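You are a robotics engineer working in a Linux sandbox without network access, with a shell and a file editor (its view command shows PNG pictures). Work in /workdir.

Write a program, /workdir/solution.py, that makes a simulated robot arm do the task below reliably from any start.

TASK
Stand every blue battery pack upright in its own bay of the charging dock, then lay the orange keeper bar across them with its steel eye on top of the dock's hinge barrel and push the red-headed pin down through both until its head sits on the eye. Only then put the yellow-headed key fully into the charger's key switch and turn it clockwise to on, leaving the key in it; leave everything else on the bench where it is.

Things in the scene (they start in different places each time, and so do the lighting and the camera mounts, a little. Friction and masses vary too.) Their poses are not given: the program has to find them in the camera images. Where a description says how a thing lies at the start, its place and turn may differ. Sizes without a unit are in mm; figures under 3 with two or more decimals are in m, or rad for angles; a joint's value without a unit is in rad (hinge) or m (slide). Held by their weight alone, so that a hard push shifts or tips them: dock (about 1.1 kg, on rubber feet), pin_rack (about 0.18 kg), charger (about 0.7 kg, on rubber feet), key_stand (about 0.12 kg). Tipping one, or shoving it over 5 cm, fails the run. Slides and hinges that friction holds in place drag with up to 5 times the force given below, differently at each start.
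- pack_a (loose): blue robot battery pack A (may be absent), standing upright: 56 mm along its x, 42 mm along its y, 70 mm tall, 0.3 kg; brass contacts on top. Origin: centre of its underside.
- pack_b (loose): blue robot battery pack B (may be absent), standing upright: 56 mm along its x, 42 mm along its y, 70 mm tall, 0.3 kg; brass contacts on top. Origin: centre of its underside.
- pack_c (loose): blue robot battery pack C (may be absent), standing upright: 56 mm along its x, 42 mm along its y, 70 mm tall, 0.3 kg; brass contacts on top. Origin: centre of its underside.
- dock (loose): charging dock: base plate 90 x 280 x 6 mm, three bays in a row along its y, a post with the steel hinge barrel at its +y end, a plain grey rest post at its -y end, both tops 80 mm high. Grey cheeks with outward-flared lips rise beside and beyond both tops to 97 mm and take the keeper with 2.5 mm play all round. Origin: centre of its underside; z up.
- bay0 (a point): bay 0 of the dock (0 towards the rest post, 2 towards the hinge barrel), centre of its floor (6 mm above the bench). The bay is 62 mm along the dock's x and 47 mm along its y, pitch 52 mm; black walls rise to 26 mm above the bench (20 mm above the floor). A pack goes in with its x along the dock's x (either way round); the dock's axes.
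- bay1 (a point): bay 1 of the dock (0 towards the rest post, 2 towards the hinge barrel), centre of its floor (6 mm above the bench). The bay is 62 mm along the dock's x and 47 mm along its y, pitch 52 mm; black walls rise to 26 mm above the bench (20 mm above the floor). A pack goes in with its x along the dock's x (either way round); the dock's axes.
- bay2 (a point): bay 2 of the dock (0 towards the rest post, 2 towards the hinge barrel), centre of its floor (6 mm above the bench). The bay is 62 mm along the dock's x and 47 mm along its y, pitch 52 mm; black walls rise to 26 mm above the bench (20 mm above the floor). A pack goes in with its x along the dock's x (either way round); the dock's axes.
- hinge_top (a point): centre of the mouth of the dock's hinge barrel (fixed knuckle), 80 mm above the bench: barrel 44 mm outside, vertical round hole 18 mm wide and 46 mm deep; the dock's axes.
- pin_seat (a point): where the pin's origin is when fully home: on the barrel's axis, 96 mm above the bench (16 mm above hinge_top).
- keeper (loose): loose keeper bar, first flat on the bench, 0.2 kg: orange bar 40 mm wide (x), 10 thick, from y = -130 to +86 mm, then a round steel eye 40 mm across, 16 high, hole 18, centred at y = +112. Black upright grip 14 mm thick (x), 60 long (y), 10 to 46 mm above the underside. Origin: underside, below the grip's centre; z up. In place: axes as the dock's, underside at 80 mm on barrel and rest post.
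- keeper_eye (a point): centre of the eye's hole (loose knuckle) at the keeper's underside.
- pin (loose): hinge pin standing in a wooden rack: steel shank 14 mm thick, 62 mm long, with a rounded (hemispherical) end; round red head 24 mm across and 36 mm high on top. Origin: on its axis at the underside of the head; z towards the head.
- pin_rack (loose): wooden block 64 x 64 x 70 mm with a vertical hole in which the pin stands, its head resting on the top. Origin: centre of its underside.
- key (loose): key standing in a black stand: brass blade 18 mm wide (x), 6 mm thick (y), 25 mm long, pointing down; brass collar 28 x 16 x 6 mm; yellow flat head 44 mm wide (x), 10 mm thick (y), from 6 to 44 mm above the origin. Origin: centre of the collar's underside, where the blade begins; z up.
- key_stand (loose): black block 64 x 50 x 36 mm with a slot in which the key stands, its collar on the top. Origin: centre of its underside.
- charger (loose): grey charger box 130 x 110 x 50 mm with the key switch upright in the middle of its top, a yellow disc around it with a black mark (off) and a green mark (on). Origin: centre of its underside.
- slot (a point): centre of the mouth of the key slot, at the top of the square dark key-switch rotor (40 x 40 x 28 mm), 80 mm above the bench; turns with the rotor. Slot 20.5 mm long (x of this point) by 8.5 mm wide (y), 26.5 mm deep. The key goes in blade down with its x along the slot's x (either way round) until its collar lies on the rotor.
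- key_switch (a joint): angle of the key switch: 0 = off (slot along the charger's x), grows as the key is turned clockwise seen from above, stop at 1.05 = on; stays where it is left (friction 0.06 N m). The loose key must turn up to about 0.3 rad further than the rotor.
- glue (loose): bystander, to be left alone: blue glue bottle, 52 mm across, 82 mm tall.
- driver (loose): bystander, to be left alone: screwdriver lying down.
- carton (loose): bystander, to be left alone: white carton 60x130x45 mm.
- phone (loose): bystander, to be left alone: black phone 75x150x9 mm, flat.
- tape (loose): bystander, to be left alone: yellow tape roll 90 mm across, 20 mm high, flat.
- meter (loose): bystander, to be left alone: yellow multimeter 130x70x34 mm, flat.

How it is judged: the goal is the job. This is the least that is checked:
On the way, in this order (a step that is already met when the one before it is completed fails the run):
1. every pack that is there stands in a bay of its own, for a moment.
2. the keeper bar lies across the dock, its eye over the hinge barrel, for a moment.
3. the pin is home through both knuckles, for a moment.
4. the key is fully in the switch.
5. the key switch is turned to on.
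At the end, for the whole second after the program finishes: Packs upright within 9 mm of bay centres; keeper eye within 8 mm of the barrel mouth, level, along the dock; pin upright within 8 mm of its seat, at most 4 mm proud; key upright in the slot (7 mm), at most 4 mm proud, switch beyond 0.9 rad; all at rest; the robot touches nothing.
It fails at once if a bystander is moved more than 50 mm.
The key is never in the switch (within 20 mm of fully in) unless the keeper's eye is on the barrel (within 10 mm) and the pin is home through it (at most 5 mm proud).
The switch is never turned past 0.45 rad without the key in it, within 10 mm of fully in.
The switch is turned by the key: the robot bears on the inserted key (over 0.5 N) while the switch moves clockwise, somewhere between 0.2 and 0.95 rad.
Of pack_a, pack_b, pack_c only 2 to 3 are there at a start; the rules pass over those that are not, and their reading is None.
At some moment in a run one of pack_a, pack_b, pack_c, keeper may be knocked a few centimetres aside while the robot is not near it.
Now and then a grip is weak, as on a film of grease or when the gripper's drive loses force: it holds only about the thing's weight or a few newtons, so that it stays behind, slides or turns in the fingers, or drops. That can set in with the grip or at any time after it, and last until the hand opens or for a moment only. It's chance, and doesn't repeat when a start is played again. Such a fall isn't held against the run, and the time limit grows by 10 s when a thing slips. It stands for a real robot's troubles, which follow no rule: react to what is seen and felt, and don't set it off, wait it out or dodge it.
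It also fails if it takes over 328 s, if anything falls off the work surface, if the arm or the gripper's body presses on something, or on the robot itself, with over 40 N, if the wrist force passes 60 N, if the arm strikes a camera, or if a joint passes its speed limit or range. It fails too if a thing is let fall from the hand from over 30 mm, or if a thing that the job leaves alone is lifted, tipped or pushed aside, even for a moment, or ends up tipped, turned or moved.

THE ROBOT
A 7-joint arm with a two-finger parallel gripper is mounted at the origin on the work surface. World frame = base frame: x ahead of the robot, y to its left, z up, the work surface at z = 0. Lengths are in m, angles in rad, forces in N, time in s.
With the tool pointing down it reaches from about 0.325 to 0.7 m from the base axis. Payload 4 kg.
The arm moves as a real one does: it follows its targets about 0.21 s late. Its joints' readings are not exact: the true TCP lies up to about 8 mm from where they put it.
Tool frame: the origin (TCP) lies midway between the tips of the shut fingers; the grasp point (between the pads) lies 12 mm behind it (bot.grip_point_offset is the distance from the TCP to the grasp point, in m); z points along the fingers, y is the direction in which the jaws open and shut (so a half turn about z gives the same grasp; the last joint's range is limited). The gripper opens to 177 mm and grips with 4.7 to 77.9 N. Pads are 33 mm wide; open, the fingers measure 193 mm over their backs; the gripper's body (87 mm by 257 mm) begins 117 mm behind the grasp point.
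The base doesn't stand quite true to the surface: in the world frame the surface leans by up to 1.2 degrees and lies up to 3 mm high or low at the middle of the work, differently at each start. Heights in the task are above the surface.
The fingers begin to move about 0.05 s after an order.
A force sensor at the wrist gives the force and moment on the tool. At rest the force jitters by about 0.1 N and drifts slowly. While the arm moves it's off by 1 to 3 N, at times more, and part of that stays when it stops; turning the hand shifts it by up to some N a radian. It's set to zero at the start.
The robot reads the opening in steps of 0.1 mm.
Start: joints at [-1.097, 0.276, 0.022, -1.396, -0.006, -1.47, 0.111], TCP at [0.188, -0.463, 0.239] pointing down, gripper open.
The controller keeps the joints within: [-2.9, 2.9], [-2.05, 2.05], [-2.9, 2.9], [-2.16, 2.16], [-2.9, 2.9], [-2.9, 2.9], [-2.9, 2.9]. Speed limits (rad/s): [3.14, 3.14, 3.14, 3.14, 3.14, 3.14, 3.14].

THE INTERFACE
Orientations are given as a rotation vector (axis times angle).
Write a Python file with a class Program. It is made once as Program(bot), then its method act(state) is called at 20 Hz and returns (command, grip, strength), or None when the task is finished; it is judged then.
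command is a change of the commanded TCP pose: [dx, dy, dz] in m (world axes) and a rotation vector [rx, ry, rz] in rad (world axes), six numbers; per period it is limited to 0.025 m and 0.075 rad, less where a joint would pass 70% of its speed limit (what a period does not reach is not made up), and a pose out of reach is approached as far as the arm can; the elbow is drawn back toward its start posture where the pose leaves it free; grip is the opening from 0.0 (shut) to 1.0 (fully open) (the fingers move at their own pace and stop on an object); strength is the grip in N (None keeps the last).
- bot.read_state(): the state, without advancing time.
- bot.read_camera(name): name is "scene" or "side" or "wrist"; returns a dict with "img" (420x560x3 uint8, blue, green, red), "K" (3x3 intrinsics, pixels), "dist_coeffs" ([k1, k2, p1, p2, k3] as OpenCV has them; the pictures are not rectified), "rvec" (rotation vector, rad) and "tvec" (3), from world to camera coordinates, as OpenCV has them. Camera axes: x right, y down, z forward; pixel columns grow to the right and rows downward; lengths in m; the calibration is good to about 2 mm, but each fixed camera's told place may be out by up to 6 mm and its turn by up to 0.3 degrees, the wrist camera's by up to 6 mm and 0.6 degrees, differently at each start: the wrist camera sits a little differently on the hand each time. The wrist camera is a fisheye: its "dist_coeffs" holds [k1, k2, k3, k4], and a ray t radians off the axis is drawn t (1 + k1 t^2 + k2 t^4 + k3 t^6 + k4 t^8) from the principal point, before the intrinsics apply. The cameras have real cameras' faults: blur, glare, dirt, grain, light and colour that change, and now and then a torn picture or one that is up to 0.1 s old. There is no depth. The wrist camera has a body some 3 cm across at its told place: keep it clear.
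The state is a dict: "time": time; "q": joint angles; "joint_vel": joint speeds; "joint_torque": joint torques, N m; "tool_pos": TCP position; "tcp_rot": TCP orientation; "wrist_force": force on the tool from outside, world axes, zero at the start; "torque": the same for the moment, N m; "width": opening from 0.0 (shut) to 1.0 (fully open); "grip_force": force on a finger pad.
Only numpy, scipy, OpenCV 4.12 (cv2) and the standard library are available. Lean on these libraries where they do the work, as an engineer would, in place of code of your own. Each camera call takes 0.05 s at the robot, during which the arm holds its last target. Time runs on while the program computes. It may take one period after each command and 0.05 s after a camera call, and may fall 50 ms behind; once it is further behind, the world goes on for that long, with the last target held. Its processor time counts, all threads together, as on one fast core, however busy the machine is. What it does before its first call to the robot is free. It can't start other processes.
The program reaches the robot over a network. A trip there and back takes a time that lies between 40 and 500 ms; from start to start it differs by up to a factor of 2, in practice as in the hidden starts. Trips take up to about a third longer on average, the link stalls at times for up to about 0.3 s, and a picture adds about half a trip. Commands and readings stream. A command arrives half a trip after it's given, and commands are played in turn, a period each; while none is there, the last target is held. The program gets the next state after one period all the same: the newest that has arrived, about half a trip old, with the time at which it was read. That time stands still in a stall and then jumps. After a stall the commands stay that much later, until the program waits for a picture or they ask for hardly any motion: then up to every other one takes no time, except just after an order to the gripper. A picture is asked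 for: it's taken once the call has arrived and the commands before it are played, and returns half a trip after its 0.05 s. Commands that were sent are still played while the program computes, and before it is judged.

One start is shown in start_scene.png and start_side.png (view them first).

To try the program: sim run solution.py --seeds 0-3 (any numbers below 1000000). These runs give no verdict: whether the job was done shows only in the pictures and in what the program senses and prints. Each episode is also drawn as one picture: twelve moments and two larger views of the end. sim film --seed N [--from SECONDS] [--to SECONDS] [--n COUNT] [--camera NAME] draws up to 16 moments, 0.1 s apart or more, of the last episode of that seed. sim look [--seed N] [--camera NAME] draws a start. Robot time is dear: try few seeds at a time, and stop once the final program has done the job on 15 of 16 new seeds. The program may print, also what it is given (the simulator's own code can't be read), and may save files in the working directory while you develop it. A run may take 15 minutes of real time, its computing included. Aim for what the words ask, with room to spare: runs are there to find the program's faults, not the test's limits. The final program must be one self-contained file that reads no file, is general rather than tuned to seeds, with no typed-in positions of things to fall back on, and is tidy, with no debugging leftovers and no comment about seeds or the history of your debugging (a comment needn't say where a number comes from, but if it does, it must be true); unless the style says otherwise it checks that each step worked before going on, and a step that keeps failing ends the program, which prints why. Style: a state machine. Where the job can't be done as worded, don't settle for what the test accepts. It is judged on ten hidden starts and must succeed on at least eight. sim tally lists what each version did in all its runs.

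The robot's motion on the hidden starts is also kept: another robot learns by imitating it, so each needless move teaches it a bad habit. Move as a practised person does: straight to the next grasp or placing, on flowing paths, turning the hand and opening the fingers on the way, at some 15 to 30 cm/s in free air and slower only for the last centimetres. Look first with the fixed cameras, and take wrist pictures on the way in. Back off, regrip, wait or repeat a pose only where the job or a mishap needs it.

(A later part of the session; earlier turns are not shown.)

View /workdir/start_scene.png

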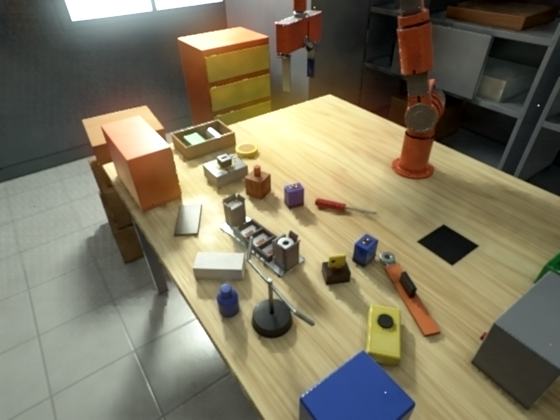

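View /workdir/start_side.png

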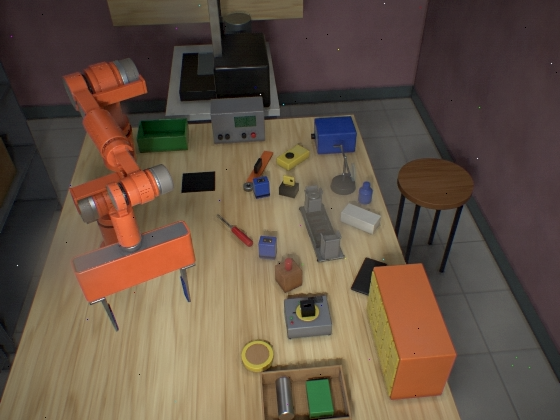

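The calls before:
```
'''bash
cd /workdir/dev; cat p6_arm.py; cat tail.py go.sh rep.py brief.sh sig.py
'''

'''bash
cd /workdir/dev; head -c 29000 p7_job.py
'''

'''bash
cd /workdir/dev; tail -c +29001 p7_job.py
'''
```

```text


# ---------------------------------------------------------------- moving

SPEED, CLIMB, TURN_RATE = 0.26, 0.2, 1.3
CREEP = 0.018               # where a load may touch something
CLUTTER = 40 * MM           # the low bystanders reach about this high
WRIST_RANGE = 2.6


def hand_yaw(T):
    """The hand's turn about the vertical, read from the jaws' direction."""
    return np.arctan2(T[0, 1], -T[1, 1])


def wrist_point(T):
    return apply(T, -Z * JOINTS[6][0][2])


def in_reach(T):
    return 0.395 < np.linalg.norm(wrist_point(T) - Z * JOINTS[1][0][2]) < 0.815


def wrist_angle(T):
    """Roughly the last joint's angle with the hand at the pose T."""
    x, y = wrist_point(T)[:2]
    return wrap(np.arctan2(y, x) + 0.053 / np.hypot(x, y) - hand_yaw(T))


def hand_turn(start, goal):
    """The turn about the vertical from one pose to another that keeps the last joint in its range."""
    (x0, y0, _), (x1, y1, _) = wrist_point(start), wrist_point(goal)
    swing = wrap(np.arctan2(y1, x1) - np.arctan2(y0, x0))
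    rough = swing - wrist_angle(goal) + wrist_angle(start)
    return rough + wrap(hand_yaw(goal) - hand_yaw(start) - rough)


def eased(seconds, ramp_periods=9):
    """Progress from 0 to 1, one value a period, that would take `seconds` at full speed."""
    steps = np.convolve(np.ones(max(1, int(np.ceil(seconds / PERIOD)))), np.hanning(ramp_periods + 2)[1:-1])
    return np.cumsum(steps) / steps.sum()


def delayed(progress, delay, length):
    return np.r_[np.zeros(delay), progress, np.ones(length)][:length]


class Line:
    """The straight way from one pose to another."""

    def __init__(self, start, goal):
        self.start, self.shift = start, (goal - start)[:3, 3]
        self.turn = hand_turn(start, goal)
        self.tilt = rotvec(start[:3, :3].T @ rot(-Z * self.turn) @ goal[:3, :3])
        self.turn_time = max(np.hypot(self.turn, np.linalg.norm(self.tilt)) / TURN_RATE,
                             abs(wrist_angle(goal) - wrist_angle(start)) / 1.7)

    def at(self, u, height=None):
        T = pose(self.start[:3, 3] + u * self.shift, Z * u * self.turn)
        T[:3, :3] = T[:3, :3] @ self.start[:3, :3] @ rot(u * self.tilt)
        if height is not None:
            T[2, 3] = height
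        return T


class Terrain:
    """The heights of the known things over the bench, widened by a margin."""

    CELL, CORNER, CELLS = 4 * MM, np.array([-0.1, -0.8]), (260, 400)

    def __init__(self, world, ignore=(), margin=12 * MM):
        self.bench = inverse(world.bench.pose)
        heights = np.zeros(self.CELLS, np.float32)
        solids = [apply(thing.pose, solid.corners) for thing in world.things if thing not in ignore
                  for solid in thing.shape.solids]
        for top, corners in sorted(((self.height(c).max(), c) for c in solids), key=lambda solid: solid[0]):
            cv2.fillConvexPoly(heights, cv2.convexHull(np.int32(self.cells(corners)[:, ::-1])), float(top) + 2 * MM)
        size = 2 * round(margin / self.CELL) + 1
        self.heights = cv2.dilate(heights, cv2.getStructuringElement(cv2.MORPH_ELLIPSE, (size, size)))

    def height(self, points):
        return apply(self.bench, points)[..., 2]

    def cells(self, points):
        return np.clip(np.rint((points[..., :2] - self.CORNER) / self.CELL), 0, np.array(self.CELLS) - 1).astype(int)

    def gap(self, points, floor=0.0):
        """The least clearance of world points above the terrain."""
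        i, j = self.cells(points).T
        return (self.height(points) - np.maximum(self.heights[i, j], floor)).min()


def underside(opening):
    """Points on the lower side of the fingers and the gripper's body, in the tool frame."""
    fingers = [(x, side * (opening / 2 + y), z) for side in (-1, 1) for x in (-0.0165, 0, 0.0165)
               for y, z in ((0, 0), (0.008, 0), (0.014, -0.06))]
    body = [(x, y, -0.129) for x in np.linspace(-0.044, 0.044, 4) for y in np.linspace(-0.129, 0.129, 11)]
    return np.array(fingers + body)


def plan_arc(start, goal, terrain, outline, headroom):
    """Poses, one a period, on an arc that carries the outline's points over the terrain."""
    line = Line(start, goal)
    z0, z1 = start[2, 3], goal[2, 3]
    sweep = np.linalg.norm(line.shift[:2]) + abs(line.turn) * 0.1 + 1e-6
    us = np.linspace(0, 1, 41)
    floors = np.minimum(CLUTTER, 8 * MM + np.minimum(us, 1 - us) * sweep)
    needed = np.array([z0 + headroom - terrain.gap(apply(line.at(u, z0), outline), floor)
                       for u, floor in zip(us, floors)])
    needed = maximum_filter(needed, 3)
    top = max(z0, z1, needed.max())
    across = eased(max(np.linalg.norm(line.shift[:2]) / SPEED, line.turn_time))

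    def is_clear(u, z, near_end):
        return np.all((z >= np.interp(u, us, needed) - 1e-4) | (near_end * sweep < 2 * MM))

    # Leave sideways as early, and rise and sink as gradually, as the terrain allows.
    rise = (top - z0) / CLIMB
    for wait in range(200):
        up = eased(rise)
        u = delayed(across, wait, wait + len(across))
        if is_clear(u, z0 + (top - z0) * delayed(up, 0, len(u)), u):
            break
    for seconds in np.linspace(max(rise, 0.6 * len(u) * PERIOD), rise, 5) if top == z1 else []:
        up = eased(seconds)
        if is_clear(u, z0 + (top - z0) * delayed(up, 0, len(u)), u):
            break
    sink = (top - z1) / CLIMB
    options = [(seconds, 2) for seconds in np.linspace(max(sink, 0.6 * len(across) * PERIOD), sink, 5)]
    for seconds, extra in options + [(sink, extra) for extra in range(3, 200)]:
        down = eased(seconds)
        length = max(wait + len(across) + extra, len(down), len(up))
        u = delayed(across, wait, length)
        z = z0 + (top - z0) * delayed(up, 0, length) - (top - z1) * delayed(down, length - len(down), length)
        if is_clear(u, z, np.minimum(u, 1 - u)):
            break
    return [line.at(*point) for point in zip(u, z)]


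class Arm:
    """Turns true hand poses into commands. Its moves are generators that yield one command a period."""

    def __init__(self, world):
        self.world = world
        self.state = None
        self.sent = self.aim = kinematics(START_JOINTS)[2]  # the commanded pose, as read and as it truly is
        self.play = np.eye(4)           # what the last wrist picture showed beyond the joints' errors
        self.opening, self.strength = STROKE, 20.0
        self.held = None                # the width of what the fingers hold
        self.weak_for = 0               # periods for which the grip has felt weak
        self.was_weak = False

    def sense(self, state):
        self.state = state
        weak = self.held is not None and state["grip_force"] < 0.65 * self.strength
        self.weak_for = self.weak_for + 1 if weak else 0
        self.was_weak |= weak

    @property
    def reading(self):
        return pose(self.state["tool_pos"], self.state["tcp_rot"])

    @property
    def error(self):
        return self.play @ self.world.arm_error(self.state["q"])

    @property
    def pose(self):
        return self.error @ self.reading

    @property
    def width(self):
        return self.state["width"] * STROKE

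    @property
    def force(self):
        return np.asarray(self.state["wrist_force"])

    @property
    def dropped(self):
        return self.held is not None and self.width < self.held - 4 * MM

    def take_stock(self, picture=None):
        """With the arm at rest: brings the aim up to date with what the pictures have shown."""
        if picture:
            self.play = self.world.hand.pose @ inverse(self.world.arm_error(picture.state["q"]) @ picture.reading)
        lost = inverse(self.sent) @ self.reading
        astray = np.linalg.norm(lost[:3, 3]) > 5 * MM or np.linalg.norm(rotvec(lost[:3, :3])) > 2 * DEG
        if picture and astray and np.abs(self.state["joint_vel"]).max() < 0.02:
            self.sent = self.reading    # some commands were beyond the arm's reach or speed
        self.aim = self.error @ self.sent

    def step(self, aim=None):
        """The command that heads for the pose, or that stays."""
        command = np.zeros(6)
        if aim is not None:
            self.aim = aim
            target = inverse(self.error) @ aim
            command = np.r_[(target - self.sent)[:3, 3], rotvec(target[:3, :3] @ self.sent[:3, :3].T)]
            command /= max(1, np.linalg.norm(command[:3]) / 0.024, np.linalg.norm(command[3:]) / 0.074)
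            self.sent = pose(self.sent[:3, 3] + command[:3], rotvec(rot(command[3:]) @ self.sent[:3, :3]))
        return command, float(np.clip(self.opening / STROKE, 0, 1)), float(self.strength)

    def wait(self, periods):
        for _ in range(periods):
            yield self.step()

    def follow(self, path, alarm=None, opening=None, open_from=0):
        """Follows the poses. Brakes and returns False if the load is lost or the alarm goes off."""
        position, pace = -1.0, 1.0
        while position < len(path) - 1 and pace > 0:
            if opening is not None and position >= open_from:
                self.opening = opening
            if pace < 1 or self.dropped or (alarm and alarm()):
                pace -= 0.25
            position = np.clip(position + pace, 0, len(path) - 1)
            index, part = int(position), position % 1
            yield self.step(Line(path[index], path[index + 1]).at(part) if part else path[index])
        return pace == 1

    def glide(self, goal, speed, room=np.inf, alarm=None):
        """Moves along the fingers to the goal; any sideways part is over within `room` of the start."""
        ahead = goal[:3, 2] * (goal[:3, 2] @ (goal - self.aim)[:3, 3])
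        line = Line(self.aim, pose(-ahead) @ goal)
        across = eased(max(np.linalg.norm(line.shift) / speed, line.turn_time), 6)
        along = eased(np.linalg.norm(ahead) / speed, 8)
        head_start = max(len(across) - 1 - np.count_nonzero(along * np.linalg.norm(ahead) <= room), 0)
        length = max(head_start + len(along), len(across))
        progress = zip(delayed(across, 0, length), delayed(along, head_start, length))
        return (yield from self.follow([pose(ahead * v) @ line.at(u) for u, v in progress], alarm))

    def pushes(self, limit):
        """An alarm for when the force on the hand has changed by more than the limit."""
        rest = self.force
        return lambda: np.linalg.norm(self.force - rest) > limit

    def close(self, strength):
        """Shuts the fingers and waits until they have come to rest."""
        self.opening, self.strength, self.was_weak = 0.0, strength, False
        widths = [self.width]
        while len(widths) < 40:
            yield self.step()
            widths.append(self.width)
            at_rest = len(widths) > 4 and widths[0] - widths[-1] > 2 * MM and widths[-3] - widths[-1] < 0.3 * MM
            if at_rest and (self.state["grip_force"] > 0.65 * strength or len(widths) > 20):
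                break

    def open(self, opening):
        """Orders the fingers open and gives them the time to let go."""
        self.opening, self.held, self.strength = opening, None, max(self.strength, 20)
        yield from self.wait(5)

    def lower(self, seat, rims, limit, overtravel, top_speed=0.08):
        """Lowers the load onto its seat, creeping past the rims (heights above the seat) it might catch on.

        Stops when the load meets more than `limit` newtons. Returns the height above the seat it got to.
        """
        up = self.world.bench.pose[:3, 2]
        height = (self.aim - seat)[:3, 3] @ up
        line = Line(pose(-up * height) @ self.aim, seat)
        across = list(eased(max(np.linalg.norm(line.shift) / 0.04, 2 * line.turn_time), 5))
        # A touch is felt late, so each slow stretch goes on for some way past its rim.
        slow = [(rim - 9 * MM, rim + 1.5 * MM) for rim in (*rims, 0)]
        rest, give, speed, settle, clock = self.force, np.zeros(3), 0.0, 8, []
        while settle and not self.dropped:
            push = self.force - rest
            if push @ up > limit:
                break
            if height > rims[0] + 3 * MM:
                rest = rest + 0.2 * push
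            sideways = push - up * (push @ up)
            give += 0.03 * MM * unit(sideways) * max(np.linalg.norm(sideways) - 4, 0)
            free = min((max(height - high, 0) for low, high in slow if height > low), default=0)
            clock.append(self.state["time"])
            stalled = len(clock) > 2 and clock[-1] == clock[-3]
            if stalled or (len(across) > 1 and height < rims[0] + 4 * MM):
                speed = 0.0
            else:
                speed = min(top_speed, np.sqrt(CREEP ** 2 + 0.4 * free), speed + 0.018)
            height = max(height - speed * PERIOD, -overtravel)
            settle -= height <= -overtravel
            yield self.step(pose(up * height + give) @ line.at(across.pop(0) if len(across) > 1 else 1.0))
        reached = (self.pose - seat)[:3, 3] @ up
        if (self.force - rest) @ up > limit:
            yield self.step(pose(up * max(reached - height, 0)) @ self.aim)
        return reached

import pickle as _pk, time as _tm, traceback as _tb
np.set_printoptions(precision=2, suppress=True, linewidth=200)
_Base,_Scene,_Finder=Program,Scene,Finder
_G={}
class Finder(_Finder):
    def polish(s,thing,T,doubt):
        r=super().polish(thing,T,doubt); _G['p'].out('   polish %.2f'%r[0],(s.world.bench.pose@r[1])[:3,3]*1000,'lean %.0f'%(lean(r[1])/DEG)); return r
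class Scene(_Scene):
    def photograph(s,name):
        p=super().photograph(name); g=_G['p']
        g.pics.append(dict(name=name,img=p.image,K=p.K,dist=p.distortion,told=p.told,state=p.state,where=g.where)); g.fresh.append((len(g.pics)-1,p))
        return p
    def look(s,*a,**k):
        p=super().look(*a,**k); g=_G['p']
        g.out('look#%d'%(len(g.pics)-1),' '.join('%s:%.2f'%(t.kind,t.quality) for t in [s.world.hand]+s.world.things if t.quality is not None))
        return p
    def relocate(s,t,p):
        a=t.pose; q=t.quality; super().relocate(t,p); _G['p'].out('RELOC',t.kind,'%.2f'%q,t.quality,(t.pose-a)[:2,3]/MM)
    def check_hold(s,t,p):
        a=t.local; r=super().check_hold(t,p); d=inverse(a)@t.local; _G['p'].out('hold',r,t.quality,d[:3,3]/MM,rotvec(d[:3,:3])/DEG,'shift',(_G['p'].above_seat()-s.arm.aim)[:3,3]/MM); return r
class Program(_Base):
    def __init__(s,bot):
        s.log=[]; s.pics=[]; s.lines=[]; s.where=''; s.fresh=[]; _G['p']=s
        super().__init__(bot)
    def out(s,*a): s.lines.append('%6.1f '%s.arm.state['time']+' '.join(map(str,a)))
    def note(s,t): s.out('NOTE',t); super().note(t)
    def debug(s,k,v): s.out(k,round(v,1))
    def inject(s,c): return c
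    def act(s,st):
        try: c=super().act(st)
        except Exception: print(_tb.format_exc()); c=None
        for i,p in s.fresh: s.pics[i]['after']=dict(cam=p.camera.pose,hand=s.world.hand.pose,bench=s.world.bench.pose,things=[(t.kind,t.pose,t.quality) for t in s.world.things])
        s.fresh=[]
        g=s.machine.gi_yieldfrom; n=g.gi_code.co_name if g else ''
        if n!=s.where: s.where=n; s.since=0; s.out('>>',n,s.thing.kind if s.thing else '','w=%.1f'%(s.arm.width/MM))
        s.since+=1
        if c is not None: c=s.inject(c)
        s.log.append(dict(st,where=n,cmd=c,sent=s.arm.sent,aim=s.arm.aim,kind=s.thing.kind if s.thing else ''))
        if c is None or st['time']>300:
            c=None; tag=str(_tm.time_ns()); print('TAG',tag)
            _pk.dump(dict(log=s.log,pics=s.pics,lines=s.lines),open('/workdir/dev/runs/%s.pkl'%tag,'wb'))
        return c
#!/bin/bash
cd /workdir/dev; cat p[1-9]_*.py > core.py; cat core.py tail.py $2 > run.py
cd /workdir; sim run dev/run.py --seeds $1 > dev/last.txt 2>&1
python3 - <<'PY'
import re,os
t=open('/workdir/dev/last.txt').read()
for blk in re.split(r'(?m)^(?=seed \d+:)',t):
    m=re.match(r'seed (\d+):',blk); g=re.search(r'TAG (\d+)',blk)
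    if m and g: os.rename('/workdir/dev/runs/%s.pkl'%g.group(1),'/workdir/dev/runs/r%s.pkl'%m.group(1))
print(re.sub(r' *TAG \d+\n','',t))
PY
# rep.py seed [pic indices] : print the trace, draw overlays
from lib import *
exec(open('core.py').read())
d=pickle.load(open('runs/r%s.pkl'%sys.argv[1],'rb'))
if len(sys.argv)==2: print('\n'.join(d['lines'])); sys.exit()
exec(open('viz.py').read())
ims=[]
for i in map(int,sys.argv[2:]):
    r=d['pics'][i]; T=inverse(r['told']); p=Picture(r['name'],dict(img=r['img'],K=r['K'],dist_coeffs=r['dist'],tvec=T[:3,3],rvec=rotvec(T[:3,:3])),r['state'])
    w=World(); w.take_in(p); a=r.get('after')
    if a:
        p.camera.parent=None; p.camera.local=a['cam']; w.hand.local=a['hand']; w.bench.local=a['bench']
        for k,T,q in a['things']: w.add(k,None,T,np.eye(6))
    im=overlay(w,p,3); im=im[240:900,540:1200] if p.name=='wrist' else im[400:1060,500:1160]
    cv2.putText(im,'#%d %s %.1f'%(i,r['where'],r['state']['time']),(5,20),0,.7,(255,0,0),2); ims.append(im)
while len(ims)%3: ims.append(ims[0]*0)
cv2.imwrite('v.png',np.vstack([np.hstack(ims[i:i+3]) for i in range(0,len(ims),3)]))
for s in "$@"; do echo "== $s"; python3 rep.py $s | grep -E 'RELOC|hold|reached|polish|NOTE' | grep -v 'in place' | awk '{$1=$1};1' | tr '\n' '|' | cut -c1-2500; echo; done
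from lib import *
d=pickle.load(open('runs/r%s.pkl'%sys.argv[1],'rb')); a,b=map(float,sys.argv[2:4]); k=int(sys.argv[4]) if len(sys.argv)>4 else 1
np.set_printoptions(precision=1,floatmode='fixed')
for s in [s for s in d['log'] if a<=s['time']<=b][::k]:
    R=Rot.from_rotvec(s['tcp_rot']).as_matrix(); yaw=lambda R:np.arctan2(R[0,1],-R[1,1])
    print('%.2f'%s['time'],s['where'][:5],s['tool_pos']*1000,'err',(s['tool_pos']-s['sent'][:3,3])*1000,'yaw %.3f %.3f'%(yaw(R),yaw(s['sent'])),'F',s['wrist_force'],'Mz %.3f w %.1f g %.1f'%(s['torque'][2],s['width']*177,s['grip_force']))
```

```text


# ---------------------------------------------------------------- the job

# jaws: (axis in the thing's frame, width along it), the usual one first; centre: the height it is taken at;
# depth: how far the fingertips reach past that; headroom: kept over other things while it is carried;
# rims: heights above its seat at which it enters something; limit: the push that ends its lowering.
Handling = namedtuple("Handling", "jaws centre depth strength headroom rims limit overtravel")
HANDLING = {
    "pack": Handling([(X, 56 * MM), (Y, 42 * MM)], 42 * MM, 12 * MM, 25, 17 * MM, [20 * MM], 6, 1.5 * MM),
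    "keeper": Handling([(X, 14 * MM)], 28 * MM, 13 * MM, 35, 17 * MM, [17 * MM], 6, 2 * MM),
    "pin": Handling([(X, 24 * MM)], 22 * MM, 12 * MM, 20, 26 * MM, [62 * MM, 53 * MM, 46 * MM], 10, 4 * MM),
    "key": Handling([(Y, 10 * MM), (X, 44 * MM)], 25 * MM, 14 * MM, 30, 26 * MM, [25 * MM], 7, 3 * MM),
}
Grip = namedtuple("Grip", "pose width usual")       # the hand's pose in the thing's frame
Seat = namedtuple("Seat", "frame pose")

GENTLE_GRIP = 15            # N; while being lowered, a load slides in the fingers before it can push hard
TURNING_GRIP = 45
SPARE_OPENING = 24 * MM
STEEPEST_HAND = 53 * DEG
SWITCH_ON = 1.05
KEY_PLAY = 0.14             # the key turns this far in the slot before it takes the rotor along
ATTEMPTS = 8


class Failure(Exception):
    pass


def lean(T):
    """The angle between T's z axis and its parent's."""
    return np.arccos(np.clip(T[2, 2], -1, 1))


def grips(kind, upright):
    """The ways to take a thing: from above if it stands, else also with the hand pitched about its jaws."""
    handling = HANDLING[kind]
    for number, (axis, width) in enumerate(handling.jaws):
        down = pose(Z * handling.centre, rotvec(np.c_[np.cross(axis, -Z), axis, -Z]))
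        for turn in np.arange(0, 360, 30 if kind == "pin" and upright else 180) * DEG:
            for pitch in [0] if upright else np.arange(-45, 46, 15) * DEG:
                T = pose(turn=Z * turn) @ down @ pose(turn=Y * pitch) @ pose(Z * handling.depth * np.cos(pitch) ** 2)
                yield Grip(T, width, number == 0)


class Scene:
    """Takes the pictures and keeps track of the things."""

    def __init__(self, bot, world, arm):
        self.bot, self.world, self.arm = bot, world, arm
        self.packs, self.parts = [], {}
        self.homes = {}                 # where each loose thing stood at first
        self.colours_at_first = {}
        self.hinge_evidence = 0.0

    def photograph(self, name):
        shot = self.bot.read_camera(name)
        self.arm.sense(self.bot.read_state())
        picture = Picture(name, shot, self.arm.state)
        self.world.take_in(picture)
        return picture

    def stand_on_bench(self, thing, T, pictures):
        """Starts the estimate of a thing, and of what stands in it, afresh from the pose T."""
        self.world.reset(thing, self.world.bench, T, spread((5, 5, 0.1), (0.05, 0.05, 4)))
        for member in [thing] + [other for other in self.world.things if other.parent is thing]:
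            for picture in pictures:
                self.world.measure(picture, member)

    def admit(self, look, T, finder):
        """Adds a newly found thing, with what stands in it."""
        thing = top = self.parts[look.kind] = self.world.add(look.kind, self.world.bench, T, spread(0, 0))
        if look.top:
            kind, local = look.top
            play = spread(0.2, (0.1, 0.1, 1)) if kind == "rotor" else spread((1, 1, 0.2), (0.5, 0.5, 3))
            top = self.parts[kind] = self.world.add(kind, thing, local, play)
        self.stand_on_bench(thing, T, finder.pictures)
        self.homes[top] = Seat(top.parent, top.local)
        finder.exclude(thing)
        return thing

    def survey(self):
        """Calibrates the wrist camera on the fingers and finds everything with the fixed cameras."""
        self.world.calibrate(self.photograph("wrist"))
        pictures = [self.photograph("side"), self.photograph("scene")]
        finder = Finder(self.world, pictures)
        for kind in ("charger", "dock", "keeper", "rack", "stand"):
            finder.slack = (20 if kind == "charger" else 12 if kind == "dock" else 7) * MM
            score, T = finder.best(LOOKS[kind], 6)
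            if score < 0.35:
                raise Failure(f"the {kind} is not to be seen")
            self.admit(LOOKS[kind], T, finder)
        self.find_packs(finder, 0.2)
        if not self.packs:
            raise Failure("no pack is to be seen")
        loose = [thing for thing in self.world.things if thing.kind in FALLEN]
        for picture, maps in zip(pictures, finder.maps):
            self.check_dock_ends(picture)
            rest = self.world.clear_view(picture, loose)
            for colour, *_ in FALLEN.values():
                self.colours_at_first[picture.name, colour] = cv2.dilate(maps[colour], np.ones((3, 3))) * rest

    def find_packs(self, finder, least_colour):
        """Admits the packs among the blue things that are not known yet."""
        for score, T in finder.candidates(LOOKS["pack"], 5, least_colour):
            bottle_score, bottle = finder.match(LOOKS["glue"], T[:2, 3], 0)
            if score > max(0.5, bottle_score + 0.07):
                self.packs.append(self.admit(LOOKS["pack"], T, finder))
            elif bottle_score > 0.5 and "glue" not in self.parts:
                self.admit(LOOKS["glue"], bottle, finder)
            if len(self.packs) == 3:
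                break

    def look_for_another_pack(self, picture):
        finder = Finder(self.world, [picture], known=self.world.things)
        for thing in self.world.things:
            finder.exclude(thing)
        self.find_packs(finder, 0.5)

    def check_dock_ends(self, picture):
        """The dock's ends are told apart by the hole in the hinge barrel."""
        dock = self.parts["dock"]
        if self.parts["keeper"].parent is self.world.bench:
            here, there = (self.world.hole_contrast(picture, dock, y) for y in (HINGE_Y, -HINGE_Y))
            self.hinge_evidence += here - there
            if self.hinge_evidence < 0:
                self.world.turn_round(dock)
                self.hinge_evidence *= -1

    def look(self, doubted=()):
        """Takes a wrist picture and updates everything near enough to judge, except the doubted things."""
        world, arm, picture = self.world, self.arm, self.photograph("wrist")
        if arm.held is None and abs(arm.width - arm.opening) < MM:
            world.measure(picture, world.hand)
        strays = []
        for thing in world.things:
            x, y, z = apply(inverse(picture.camera.pose) @ thing.pose, thing.shape.centre)
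            thing.quality = None
            if thing not in doubted and np.hypot(x, y) < min(1.2 * z, 0.35):
                quality = world.measure(picture, thing)
                if quality is not None and quality < 0.5 and np.hypot(x, y) < 0.7 * z and y < 0.2 * z:
                    strays.append(thing)
        for thing in strays:
            self.relocate(thing, picture)
        self.check_dock_ends(picture)
        arm.take_stock(picture)
        return picture

    def relocate(self, thing, picture):
        """Searches around a thing on the bench that is not where it was thought to be."""
        world, look = self.world, LOOKS.get(thing.kind)
        group = [thing] + [other for other in world.things if other.parent is thing]
        if thing.parent is not world.bench or thing.kind == "glue" or not look or (look.top and len(group) == 1):
            return
        others = [other for other in world.things if other not in group]
        finder = Finder(world, [picture], thing.pose[:3, 3], 0.1, group, others)
        score, T = finder.match(look, thing.local[:2, 3], heading(thing.local))
        if score < CONVINCING + 0.1:
            score, T = max((score, T), finder.best(look, 2), key=first)
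        if score > 0.5:
            if thing.kind != "keeper":
                turn = wrap(heading(T) - heading(thing.local), look.period)
                T = pose(T[:3, 3], Z * (heading(thing.local) + turn))
            self.stand_on_bench(thing, T, [picture])

    def finder_for(self, thing, wrist_picture, radius):
        """A Finder for the thing around its believed place, with fresh pictures from the fixed cameras."""
        pictures = [wrist_picture, self.photograph("side"), self.photograph("scene")]
        self.world.take_in(wrist_picture)
        self.world.hand.local = self.arm.error @ wrist_picture.reading
        alike = [other for other in self.packs if other is not thing]
        return Finder(self.world, pictures, thing.pose[:3, 3], radius, [thing], alike)

    def check_hold(self, thing, picture):
        """Measures how the thing sits in the fingers. Returns whether it has slipped, or None if it is not there."""
        world = self.world
        middle = pose(Z * -12 * MM)

        def doubt(local, shift, turn):
            A = adjoint(inverse(local) @ middle)
            return A @ spread(shift, turn) @ A.T

        fit = world.fit(picture, thing, thing.pose, doubt(thing.local, (0.8, 0.3, 5), (0.3, 5, 0.3)))
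        steady = fit and fit.quality > 0.55 and abs(fit.twist[2]) < 7.5 * MM and np.linalg.norm(fit.twist[3:]) < 3.5 * DEG
        if not steady or self.arm.was_weak:
            self.arm.was_weak = False
            finder = self.finder_for(thing, picture, 0.05)
            on_bench = inverse(world.bench.pose) @ world.hand.pose
            starts = [pose(Z * slide * MM) @ middle @ pose(turn=Y * pitch * DEG) @ inverse(middle) @ thing.local
                      for slide in (0, 8, 16, 24, 32) for pitch in (0, 14, -14, 28, -28, 42, -42)]
            starts.sort(key=lambda local: -finder.align(thing.shape, on_bench @ local, 5 * MM, DEG, 1.2)[0])
            score, T = max((finder.polish(thing, on_bench @ local, doubt(local, (2.5, 0.3, 4), (0.3, 6, 0.3)))
                            for local in starts[:4]), key=first)
            score_as_held, _ = finder.polish(thing, on_bench @ thing.local, spread(0.5, 0.3))
            local = inverse(on_bench) @ T
            slip = inverse(thing.local) @ local
            if score > max(score_as_held + 0.03, 0.35) and (np.linalg.norm(slip[:3, 3]) > 3 * MM or lean(slip) > 3 * DEG):
                world.reset(thing, world.hand, local, doubt(local, (1, 0.3, 1.5), (0.3, 1.5, 0.3)))
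                world.measure(picture, thing)
                return True
        world.measure(picture, thing)
        return False

    def read_switch(self, picture):
        """Finds the rotor's angle, and the key's in it."""
        world, rotor, key = self.world, self.parts["rotor"], self.parts["key"]
        turns = []
        for angle in np.linspace(0, SWITCH_ON, 8):
            rotor.local = pose(rotor.local[:3, 3], -Z * angle)
            edges = world.edges(picture, rotor.shape, rotor.pose, 6, [rotor])
            if edges.count >= 15:
                turns.append((edges.scores(np.outer(np.linspace(-0.08, 0.08, 9), np.eye(6)[5]), 0.9).max(), angle))
        angle = max(turns, default=(0, 0))[1]
        world.reset(rotor, rotor.parent, pose(rotor.local[:3, 3], -Z * angle), spread(0.2, (0.1, 0.1, 4)))
        world.measure(picture, rotor)

    @property
    def switch_angle(self):
        return -heading(self.parts["rotor"].local)

    def seats(self, thing):
        """Where the thing belongs, for each free place and each way round."""
        dock = self.parts["dock"]
        if thing.kind == "pack":
            others = [pack for pack in self.packs if pack is not thing and pack.parent is dock]
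            free = [y for y in BAY_Y if all(abs(pack.local[1, 3] - y * MM) > 26 * MM for pack in others)]
            return [Seat(dock, pose((0, y * MM, 6 * MM), Z * turn)) for y in free for turn in (0, np.pi)]
        if thing.kind == "keeper":
            return [Seat(dock, pose(Z * 80 * MM))]
        if thing.kind == "pin":
            return [Seat(dock, pose((0, HINGE_Y * MM, 96 * MM), Z * turn)) for turn in np.arange(0, 360, 30) * DEG]
        return [Seat(self.parts["rotor"], pose(turn=Z * turn)) for turn in (0, np.pi)]

    def is_placed(self, thing):
        return thing.parent in (self.parts["dock"], self.parts["rotor"])

    def put_on(self, thing, seat):
        turn = 5 if thing.kind == "key" else 1.5
        self.world.reset(thing, *seat, spread((1.2, 1.2, 0.3), (0.4, 0.4, turn)))

    def find_again(self, thing, picture, radius):
        """Looks for a lost thing with all cameras: on its seats, back home, and fallen in any way."""
        world, bench = self.world, inverse(self.world.bench.pose)
        finder = self.finder_for(thing, picture, radius)
        seats = self.seats(thing)[::1 if thing.kind == "keeper" else 12 if thing.kind == "pin" else 2]
        found = [finder.polish(thing, bench @ frame.pose @ local, spread((2, 2, 3), 2))
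                 for frame, local in seats + [self.homes[thing]]]
        if max(found, key=first)[0] < CONVINCING + 0.05:
            found += [finder.polish(thing, T, spread(5, 10))
                      for T in finder.fallen_poses(thing, self.colours_at_first)[:8]]
        score, T = max(found, key=first)
        if score < 0.45:
            return False
        for seat in self.seats(thing) + [self.homes[thing]] * (thing.kind in ("pin", "key")):
            off = inverse(bench @ seat.frame.pose @ seat.pose) @ T
            if np.linalg.norm(off[:2, 3]) < 5 * MM and abs(off[2, 3]) < 3.5 * MM and lean(off) < 8 * DEG \
                    and (thing.kind == "pin" or abs(heading(off)) < 20 * DEG):
                self.put_on(thing, seat)
                world.measure(picture, thing)
                return True
        if thing.kind in LOOKS and lean(T) < 7 * DEG and T[2, 3] < 6 * MM:
            self.stand_on_bench(thing, pose(np.r_[T[:2, 3], 0], Z * heading(T)), finder.pictures)
            return True
        if thing.kind == "pin":         # it is round: call its level side x
            T = T @ pose(turn=Z * np.arctan2(-T[2, 0], T[2, 1]))
        world.reset(thing, world.bench, T, spread(1.5, 2.5))
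        return True


class Program:
    """A state machine. Each state is a generator that yields commands and returns the next state.

    survey -> choose -> approach -> grasp -> carry -> align -> insert [-> turn] -> release -> choose ... -> finish,
    with regrip and search for mishaps.
    """

    def __init__(self, bot):
        self.world = World()
        self.arm = Arm(self.world)
        self.scene = Scene(bot, self.world, self.arm)
        self.thing = self.grip = self.seat = self.taken_from = self.taken_at = None
        self.seated = False
        self.attempts = Counter()
        self.machine = self.run()

    def act(self, state):
        self.arm.sense(state)
        return next(self.machine, None)

    def run(self):
        state = self.survey
        try:
            while state:
                if state != self.choose:
                    self.attempts[state, self.thing] += 1
                if self.attempts[state, self.thing] > ATTEMPTS:
                    raise Failure(f"the step '{state.__name__}' keeps failing for the {self.thing.kind}")
                state = yield from state()
        except Failure as failure:
            print("Giving up:", failure)

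    def note(self, text):
        print(f"{self.arm.state['time']:5.1f} s: {text}")

    # ---- planning

    @property
    def handling(self):
        return HANDLING[self.thing.kind]

    def raised(self, T, height):
        return pose(self.world.bench.pose[:3, 2] * height) @ T

    def hand_lean(self, T):
        return np.pi - lean(inverse(self.world.bench.pose) @ T)

    def places_for(self, grip):
        """Where the thing can go in this grip: its seats or, for a pack held askew, a spot to stand it on first."""
        seats = self.scene.seats(self.thing)
        if self.thing.kind != "pack":
            return seats
        if grip.usual and lean(grip.pose) > np.pi - 20 * DEG:
            return seats[2:4] if len(seats) == 6 else seats     # the middle bay is the roomiest to start with
        return [Seat(self.world.bench, pose(self.scene.homes[pack].pose[:3, 3], Z * turn))
                for pack in self.scene.packs for turn in np.arange(0, 360, 30) * DEG]

    def plan(self):
        """Chooses the grip and the seat that need the least moving, with room for the hand at both."""
        thing, bench = self.thing, self.world.bench
        terrain = Terrain(self.world, [thing], 4 * MM)
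        plans = []
        for grip in grips(thing.kind, lean(inverse(bench.pose) @ thing.pose) < 8 * DEG):
            hand = underside(grip.width + SPARE_OPENING - 8 * MM)
            at = thing.pose @ grip.pose
            lift = max(2 * MM - terrain.gap(apply(at, hand)), 0)
            if self.hand_lean(at) > STEEPEST_HAND or lift > 17 * MM:
                continue
            at = self.raised(at, lift)
            grip = grip._replace(pose=inverse(thing.pose) @ at)
            for seat in self.places_for(grip):
                place = seat.frame.pose @ seat.pose
                to = place @ grip.pose
                leans = np.array([self.hand_lean(at), self.hand_lean(to)])
                angles = [wrist_angle(at), wrist_angle(to), wrist_angle(to) + 1.3 * (thing.kind == "key")]
                strain = max(np.abs(angles).max() + 0.5 * leans.max() - WRIST_RANGE, 0)
                cost = 100 * strain + 200 * lift + leans @ (4, 6) + 0.1 * abs(angles[1]) + 10 * (not grip.usual)
                cost += 50 * (not in_reach(at) or not in_reach(self.raised(to, self.handling.rims[0] + 16 * MM)))
                if seat.frame is bench or leans[1] > 10 * DEG:
                    cost += 10 + 100 * (terrain.gap(apply(to, hand)) < 0)
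                if seat.frame is bench:
                    cost += 100 * (terrain.gap(apply(place, thing.shape.points)) < -4 * MM)
                for a, b in ((self.arm.aim, at), (at, to)):
                    turning = abs(hand_turn(a, b)) / TURN_RATE
                    cost += max(np.linalg.norm((a - b)[:2, 3]) / SPEED, turning) + 0.3 * turning
                plans.append((cost, grip, seat))
        if not plans:
            raise Failure(f"the {thing.kind} lies so that the hand cannot take it")
        _, self.grip, self.seat = min(plans, key=first)

    def destination(self):
        """The hand pose that puts the held thing on its seat."""
        return self.seat.frame.pose @ self.seat.pose @ inverse(self.thing.local)

    def above_seat(self):
        return self.raised(self.destination(), self.handling.rims[0] + 16 * MM)

    def reach_in(self):
        """How far the thing's coloured part reaches in between the fingers."""
        return -apply(inverse(self.grip.pose), self.thing.shape.corners)[:, 2].min()

    def move_empty(self, goal, opening):
        """Moves on an arc to the goal, setting the fingers once they are clear of everything."""
        arm, terrain = self.arm, Terrain(self.world)
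        hand = np.vstack([underside(width) for width in np.linspace(arm.width, opening, 3)])
        path = plan_arc(arm.aim, goal, terrain, hand, 14 * MM)
        clear = next((i for i, T in enumerate(path) if terrain.gap(apply(T, hand)) > 5 * MM), len(path))
        yield from arm.follow(path, None, opening, min(clear + 3, len(path) - 3))
        yield from arm.wait(4)

    # ---- states

    def survey(self):
        self.scene.survey()
        self.arm.take_stock()
        yield self.arm.step()
        return self.choose

    def choose(self):
        """Picks the first thing, in the job's order, that is not in its place."""
        scene = self.scene
        packs = sorted(scene.packs, key=lambda pack: np.linalg.norm((pack.pose - self.arm.aim)[:2, 3]))
        things = packs + [scene.parts[kind] for kind in ("keeper", "pin", "key")]
        self.thing = next((thing for thing in things if not scene.is_placed(thing)), things[-1])
        yield from ()
        return self.finish if scene.is_placed(self.thing) and scene.switch_angle > SWITCH_ON - 0.08 else self.approach

    def approach(self):
        """Goes to just short of the thing and makes sure of where it is."""
        scene, thing = self.scene, self.thing
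        self.plan()
        planned = thing.pose @ self.grip.pose
        yield from self.move_empty(planned @ pose(-Z * (self.reach_in() + 20 * MM)), self.grip.width + SPARE_OPENING)
        picture = scene.look()
        holder_seen = thing.parent is not self.world.bench and (thing.parent.quality or 0) > 0.6
        if (thing.quality or 0) < (0.4 if holder_seen else 0.55):
            self.note(f"the {thing.kind} is not where it was")
            return self.search
        if thing.kind == "pack" and len(scene.packs) < 3:
            scene.look_for_another_pack(picture)
        off = inverse(planned) @ thing.pose @ self.grip.pose
        if np.linalg.norm(off[:2, 3]) > 8 * MM or abs(heading(off)) > 8 * DEG or self.hand_lean(planned) > 8 * DEG:
            self.plan()
            off = inverse(planned) @ thing.pose @ self.grip.pose
        return self.approach if np.linalg.norm(off[:2, 3]) > 45 * MM or abs(heading(off)) > 35 * DEG else self.grasp

    def grasp(self):
        """Takes the thing and checks that the fingers stop at its width and grip firmly."""
        arm, thing, grip = self.arm, self.thing, self.grip
        goal = thing.pose @ grip.pose
        arm.opening = grip.width + SPARE_OPENING
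        off = inverse(goal) @ arm.aim
        room = 12 * MM if abs(off[1, 3]) > 4 * MM or abs(heading(off)) > 5 * DEG else 30 * MM
        speed = 0.14 if self.hand_lean(goal) < 8 * DEG else 0.04
        if not (yield from arm.glide(goal, speed, room, arm.pushes(12))):
            self.note(f"the fingers struck something on the way to the {thing.kind}")
            yield from arm.glide(goal @ pose(-Z * (self.reach_in() + 20 * MM)), 0.1)
            return self.search
        yield from arm.wait(2)
        yield from arm.close(self.handling.strength)
        if abs(arm.width - grip.width) > 3 * MM or arm.state["grip_force"] < 0.65 * arm.strength:
            self.note(f"the grip on the {thing.kind} is not sound")
            yield from arm.open(max(arm.width, grip.width) + SPARE_OPENING)
            return self.approach
        arm.held = arm.width
        if self.scene.is_placed(thing):
            return self.turn
        # The jaws centre the thing and square it up; along the pads it stays where it stood.
        local = inverse(grip.pose)
        local[[0, 2], 3] += (inverse(arm.pose) @ goal)[[0, 2], 3]
        self.taken_from, self.taken_at = Seat(thing.parent, thing.local), arm.aim
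        self.world.reset(thing, self.world.hand, local, turned(spread((0.7, 0.3, 0.7), (0.3, 0.7, 0.3)), local))
        return self.carry

    def carry(self):
        """Brings the thing to just above its seat, minding the grip."""
        arm, thing = self.arm, self.thing
        outline = np.vstack([underside(arm.width), apply(thing.local, thing.shape.points[:200])])
        path = plan_arc(arm.aim, self.above_seat(), Terrain(self.world, [thing]), outline, self.handling.headroom)
        struck = arm.pushes(22)

        def near_pickup(T, distance):
            return np.linalg.norm((T - self.taken_at)[:2, 3]) < distance

        if (yield from arm.follow(path, lambda: struck() or (arm.weak_for > 2 and near_pickup(arm.aim, 4 * MM)))):
            return self.align
        if not arm.dropped:
            return self.regrip if near_pickup(arm.aim, 25 * MM) else self.align
        self.note(f"the {thing.kind} slipped out of the fingers")
        if near_pickup(arm.pose, 15 * MM):
            self.let_go_at(self.taken_from)
            return self.approach
        return self.search

    def let_go_at(self, seat):
        self.arm.held = None
        self.world.reset(self.thing, *seat, turned(spread((3, 3, 0.5), (0.5, 0.5, 4)), seat.pose))

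    def regrip(self):
        """The grip failed at the lift: sets the thing down again to take it afresh."""
        arm = self.arm
        self.note(f"the grip on the {self.thing.kind} gave way; setting it down")
        arm.strength = GENTLE_GRIP
        yield from arm.lower(self.taken_at, [5 * MM], 6, 0, 0.04)
        yield from arm.open(self.grip.width + SPARE_OPENING)
        self.let_go_at(self.taken_from)
        return self.approach

    def align(self):
        """Sees the seat from close by, and how the thing sits in the fingers."""
        arm, scene, thing = self.arm, self.scene, self.thing
        yield from arm.wait(4)
        picture = scene.look([thing])
        witnesses = [self.seat.frame, self.seat.frame.parent]
        if self.seat.frame is not self.world.bench and max(frame.quality or 0 for frame in witnesses) < 0.5:
            picture = scene.look([thing])
        if arm.dropped:
            self.note(f"the {thing.kind} slipped out of the fingers")
            return self.search
        keeper = scene.parts["keeper"]
        if thing.kind == "pin" and self.seat.frame is keeper.parent and keeper.quality is not None and keeper.quality < 0.3:
            self.note("the keeper has left its place; taking the pin back")
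            self.world.reset(keeper, self.world.bench, inverse(self.world.bench.pose) @ keeper.pose, spread(5, 4))
            self.seat = scene.homes[thing]._replace(pose=scene.homes[thing].pose @ pose(
                turn=Z * heading(inverse(scene.homes[thing].frame.pose) @ thing.pose)))
            return self.carry
        if scene.check_hold(thing, picture):
            self.note(f"the {thing.kind} has shifted in the fingers")
            held = self.grip._replace(pose=inverse(thing.local))
            self.seat = min(self.places_for(held), key=lambda seat: np.abs(seat.frame.pose @ seat.pose - thing.pose).sum())
        off = inverse(arm.aim) @ self.above_seat()
        if np.linalg.norm(off[:3, 3]) > 12 * MM or np.linalg.norm(rotvec(off[:3, :3])) > 8 * DEG:
            return self.carry
        return self.insert

    def insert(self):
        """Lowers the thing into place, backing off if it catches on a rim."""
        arm, thing, handling = self.arm, self.thing, self.handling
        retry = self.attempts[self.insert, thing] - 1
        nudge = rot(Z * 2.4 * retry) @ X * 1.2 * MM * np.sqrt(max(retry - 1, 0))
        on_bench = self.seat.frame is self.world.bench
        arm.strength = GENTLE_GRIP
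        height = yield from arm.lower(pose(nudge) @ self.destination(), [6 * MM] if on_bench else handling.rims,
                                      handling.limit, handling.overtravel)
        self.debug("reached", height / MM)
        if arm.dropped:
            self.note(f"the {thing.kind} slipped out of the fingers")
            return self.search
        if height > handling.rims[-1] - 6 * MM and not on_bench:
            self.note(f"the {thing.kind} caught {height / MM:.0f} mm above its seat")
            yield from arm.follow([self.raised(arm.aim, 14 * MM * u) for u in eased(0.2)])
            arm.strength, arm.was_weak = handling.strength, True
            return self.align
        self.seated = height < 4 * MM
        self.scene.put_on(thing, self.seat)
        can_turn = thing.kind == "key" and self.seated and self.grip.usual and self.hand_lean(arm.aim) < 8 * DEG
        return self.turn if can_turn else self.release

    def turn(self):
        """Turns the key clockwise about the rotor's axis until the switch is at its stop."""
        arm, rotor = self.arm, self.scene.parts["rotor"]
        axis, start = rotor.pose, arm.aim
        angle = SWITCH_ON + KEY_PLAY + 0.04 - wrap(heading(rotor.parent.pose) - hand_yaw(start) - 0.6, np.pi) - 0.6
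        arm.strength = TURNING_GRIP
        yield from arm.follow([axis @ pose(turn=-Z * angle * u) @ inverse(axis) @ start for u in eased(angle / 0.9, 12)])
        yield from arm.wait(6)
        self.seated = True
        self.scene.put_on(self.thing, Seat(rotor, pose(turn=-Z * KEY_PLAY)))
        return self.release

    def release(self):
        """Lets go and checks that the thing is on its seat."""
        arm, scene, thing = self.arm, self.scene, self.thing
        yield from arm.open(max(arm.width, self.grip.width) + 16 * MM)
        if thing.kind == "key":
            picture = scene.look([thing, scene.parts["rotor"]])
            scene.read_switch(picture)
        else:
            picture = scene.look([thing])
        if (self.world.measure(picture, thing) or 0) < 0.5 or not self.seated:
            return self.search
        self.note(f"the {thing.kind} is " + ("in place" if scene.is_placed(thing) else "set down"))
        return self.choose

    def search(self):
        """Finds out where the thing has got to, from another side if it does not show."""
        arm, scene, thing, bench = self.arm, self.scene, self.thing, self.world.bench
        if thing.parent is self.world.hand:
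            below = inverse(bench.pose) @ arm.pose @ thing.local
```

```text
    self.let_go_at(Seat(bench, pose(np.r_[below[:2, 3], 0], Z * heading(below))))
            arm.opening = self.grip.width + SPARE_OPENING
            yield from arm.wait(12)
        for number, side in enumerate((None, 0.0, 1.0, -1.0)):
            if side is not None:
                bearing = np.arctan2(thing.pose[1, 3], thing.pose[0, 3])
                distance = np.clip(np.linalg.norm(thing.pose[:2, 3]) - 0.12, 0.34, 0.55)
                spot = rot(Z * (bearing + 0.25 * side)) @ (distance, 0, 0.2)
                yield from self.move_empty(pose(spot, Z * (bearing - 0.8 * side)) @ pose(turn=X * np.pi), 0.12)
            if scene.find_again(thing, scene.look([thing]), 0.15 + 0.08 * number):
                self.note(f"the {thing.kind} is " + ("in place" if scene.is_placed(thing) else "found again"))
                return self.choose
        if thing.kind == "pack" and len(scene.packs) == 3 and not self.attempts[self.grasp, thing]:
            self.note("what looked like a third pack is none")
            scene.packs.remove(thing)
            self.world.things.remove(thing)
            return self.choose
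        raise Failure(f"the {thing.kind} is nowhere to be seen")

    def finish(self):
        """Draws the hand clear of the key."""
        yield from self.arm.glide(self.raised(self.arm.aim, 60 * MM), CLIMB)
        yield from self.arm.wait(6)
        self.note(f"done; the switch is at {self.scene.switch_angle:.2f} rad")

    def debug(self, *a): pass
```

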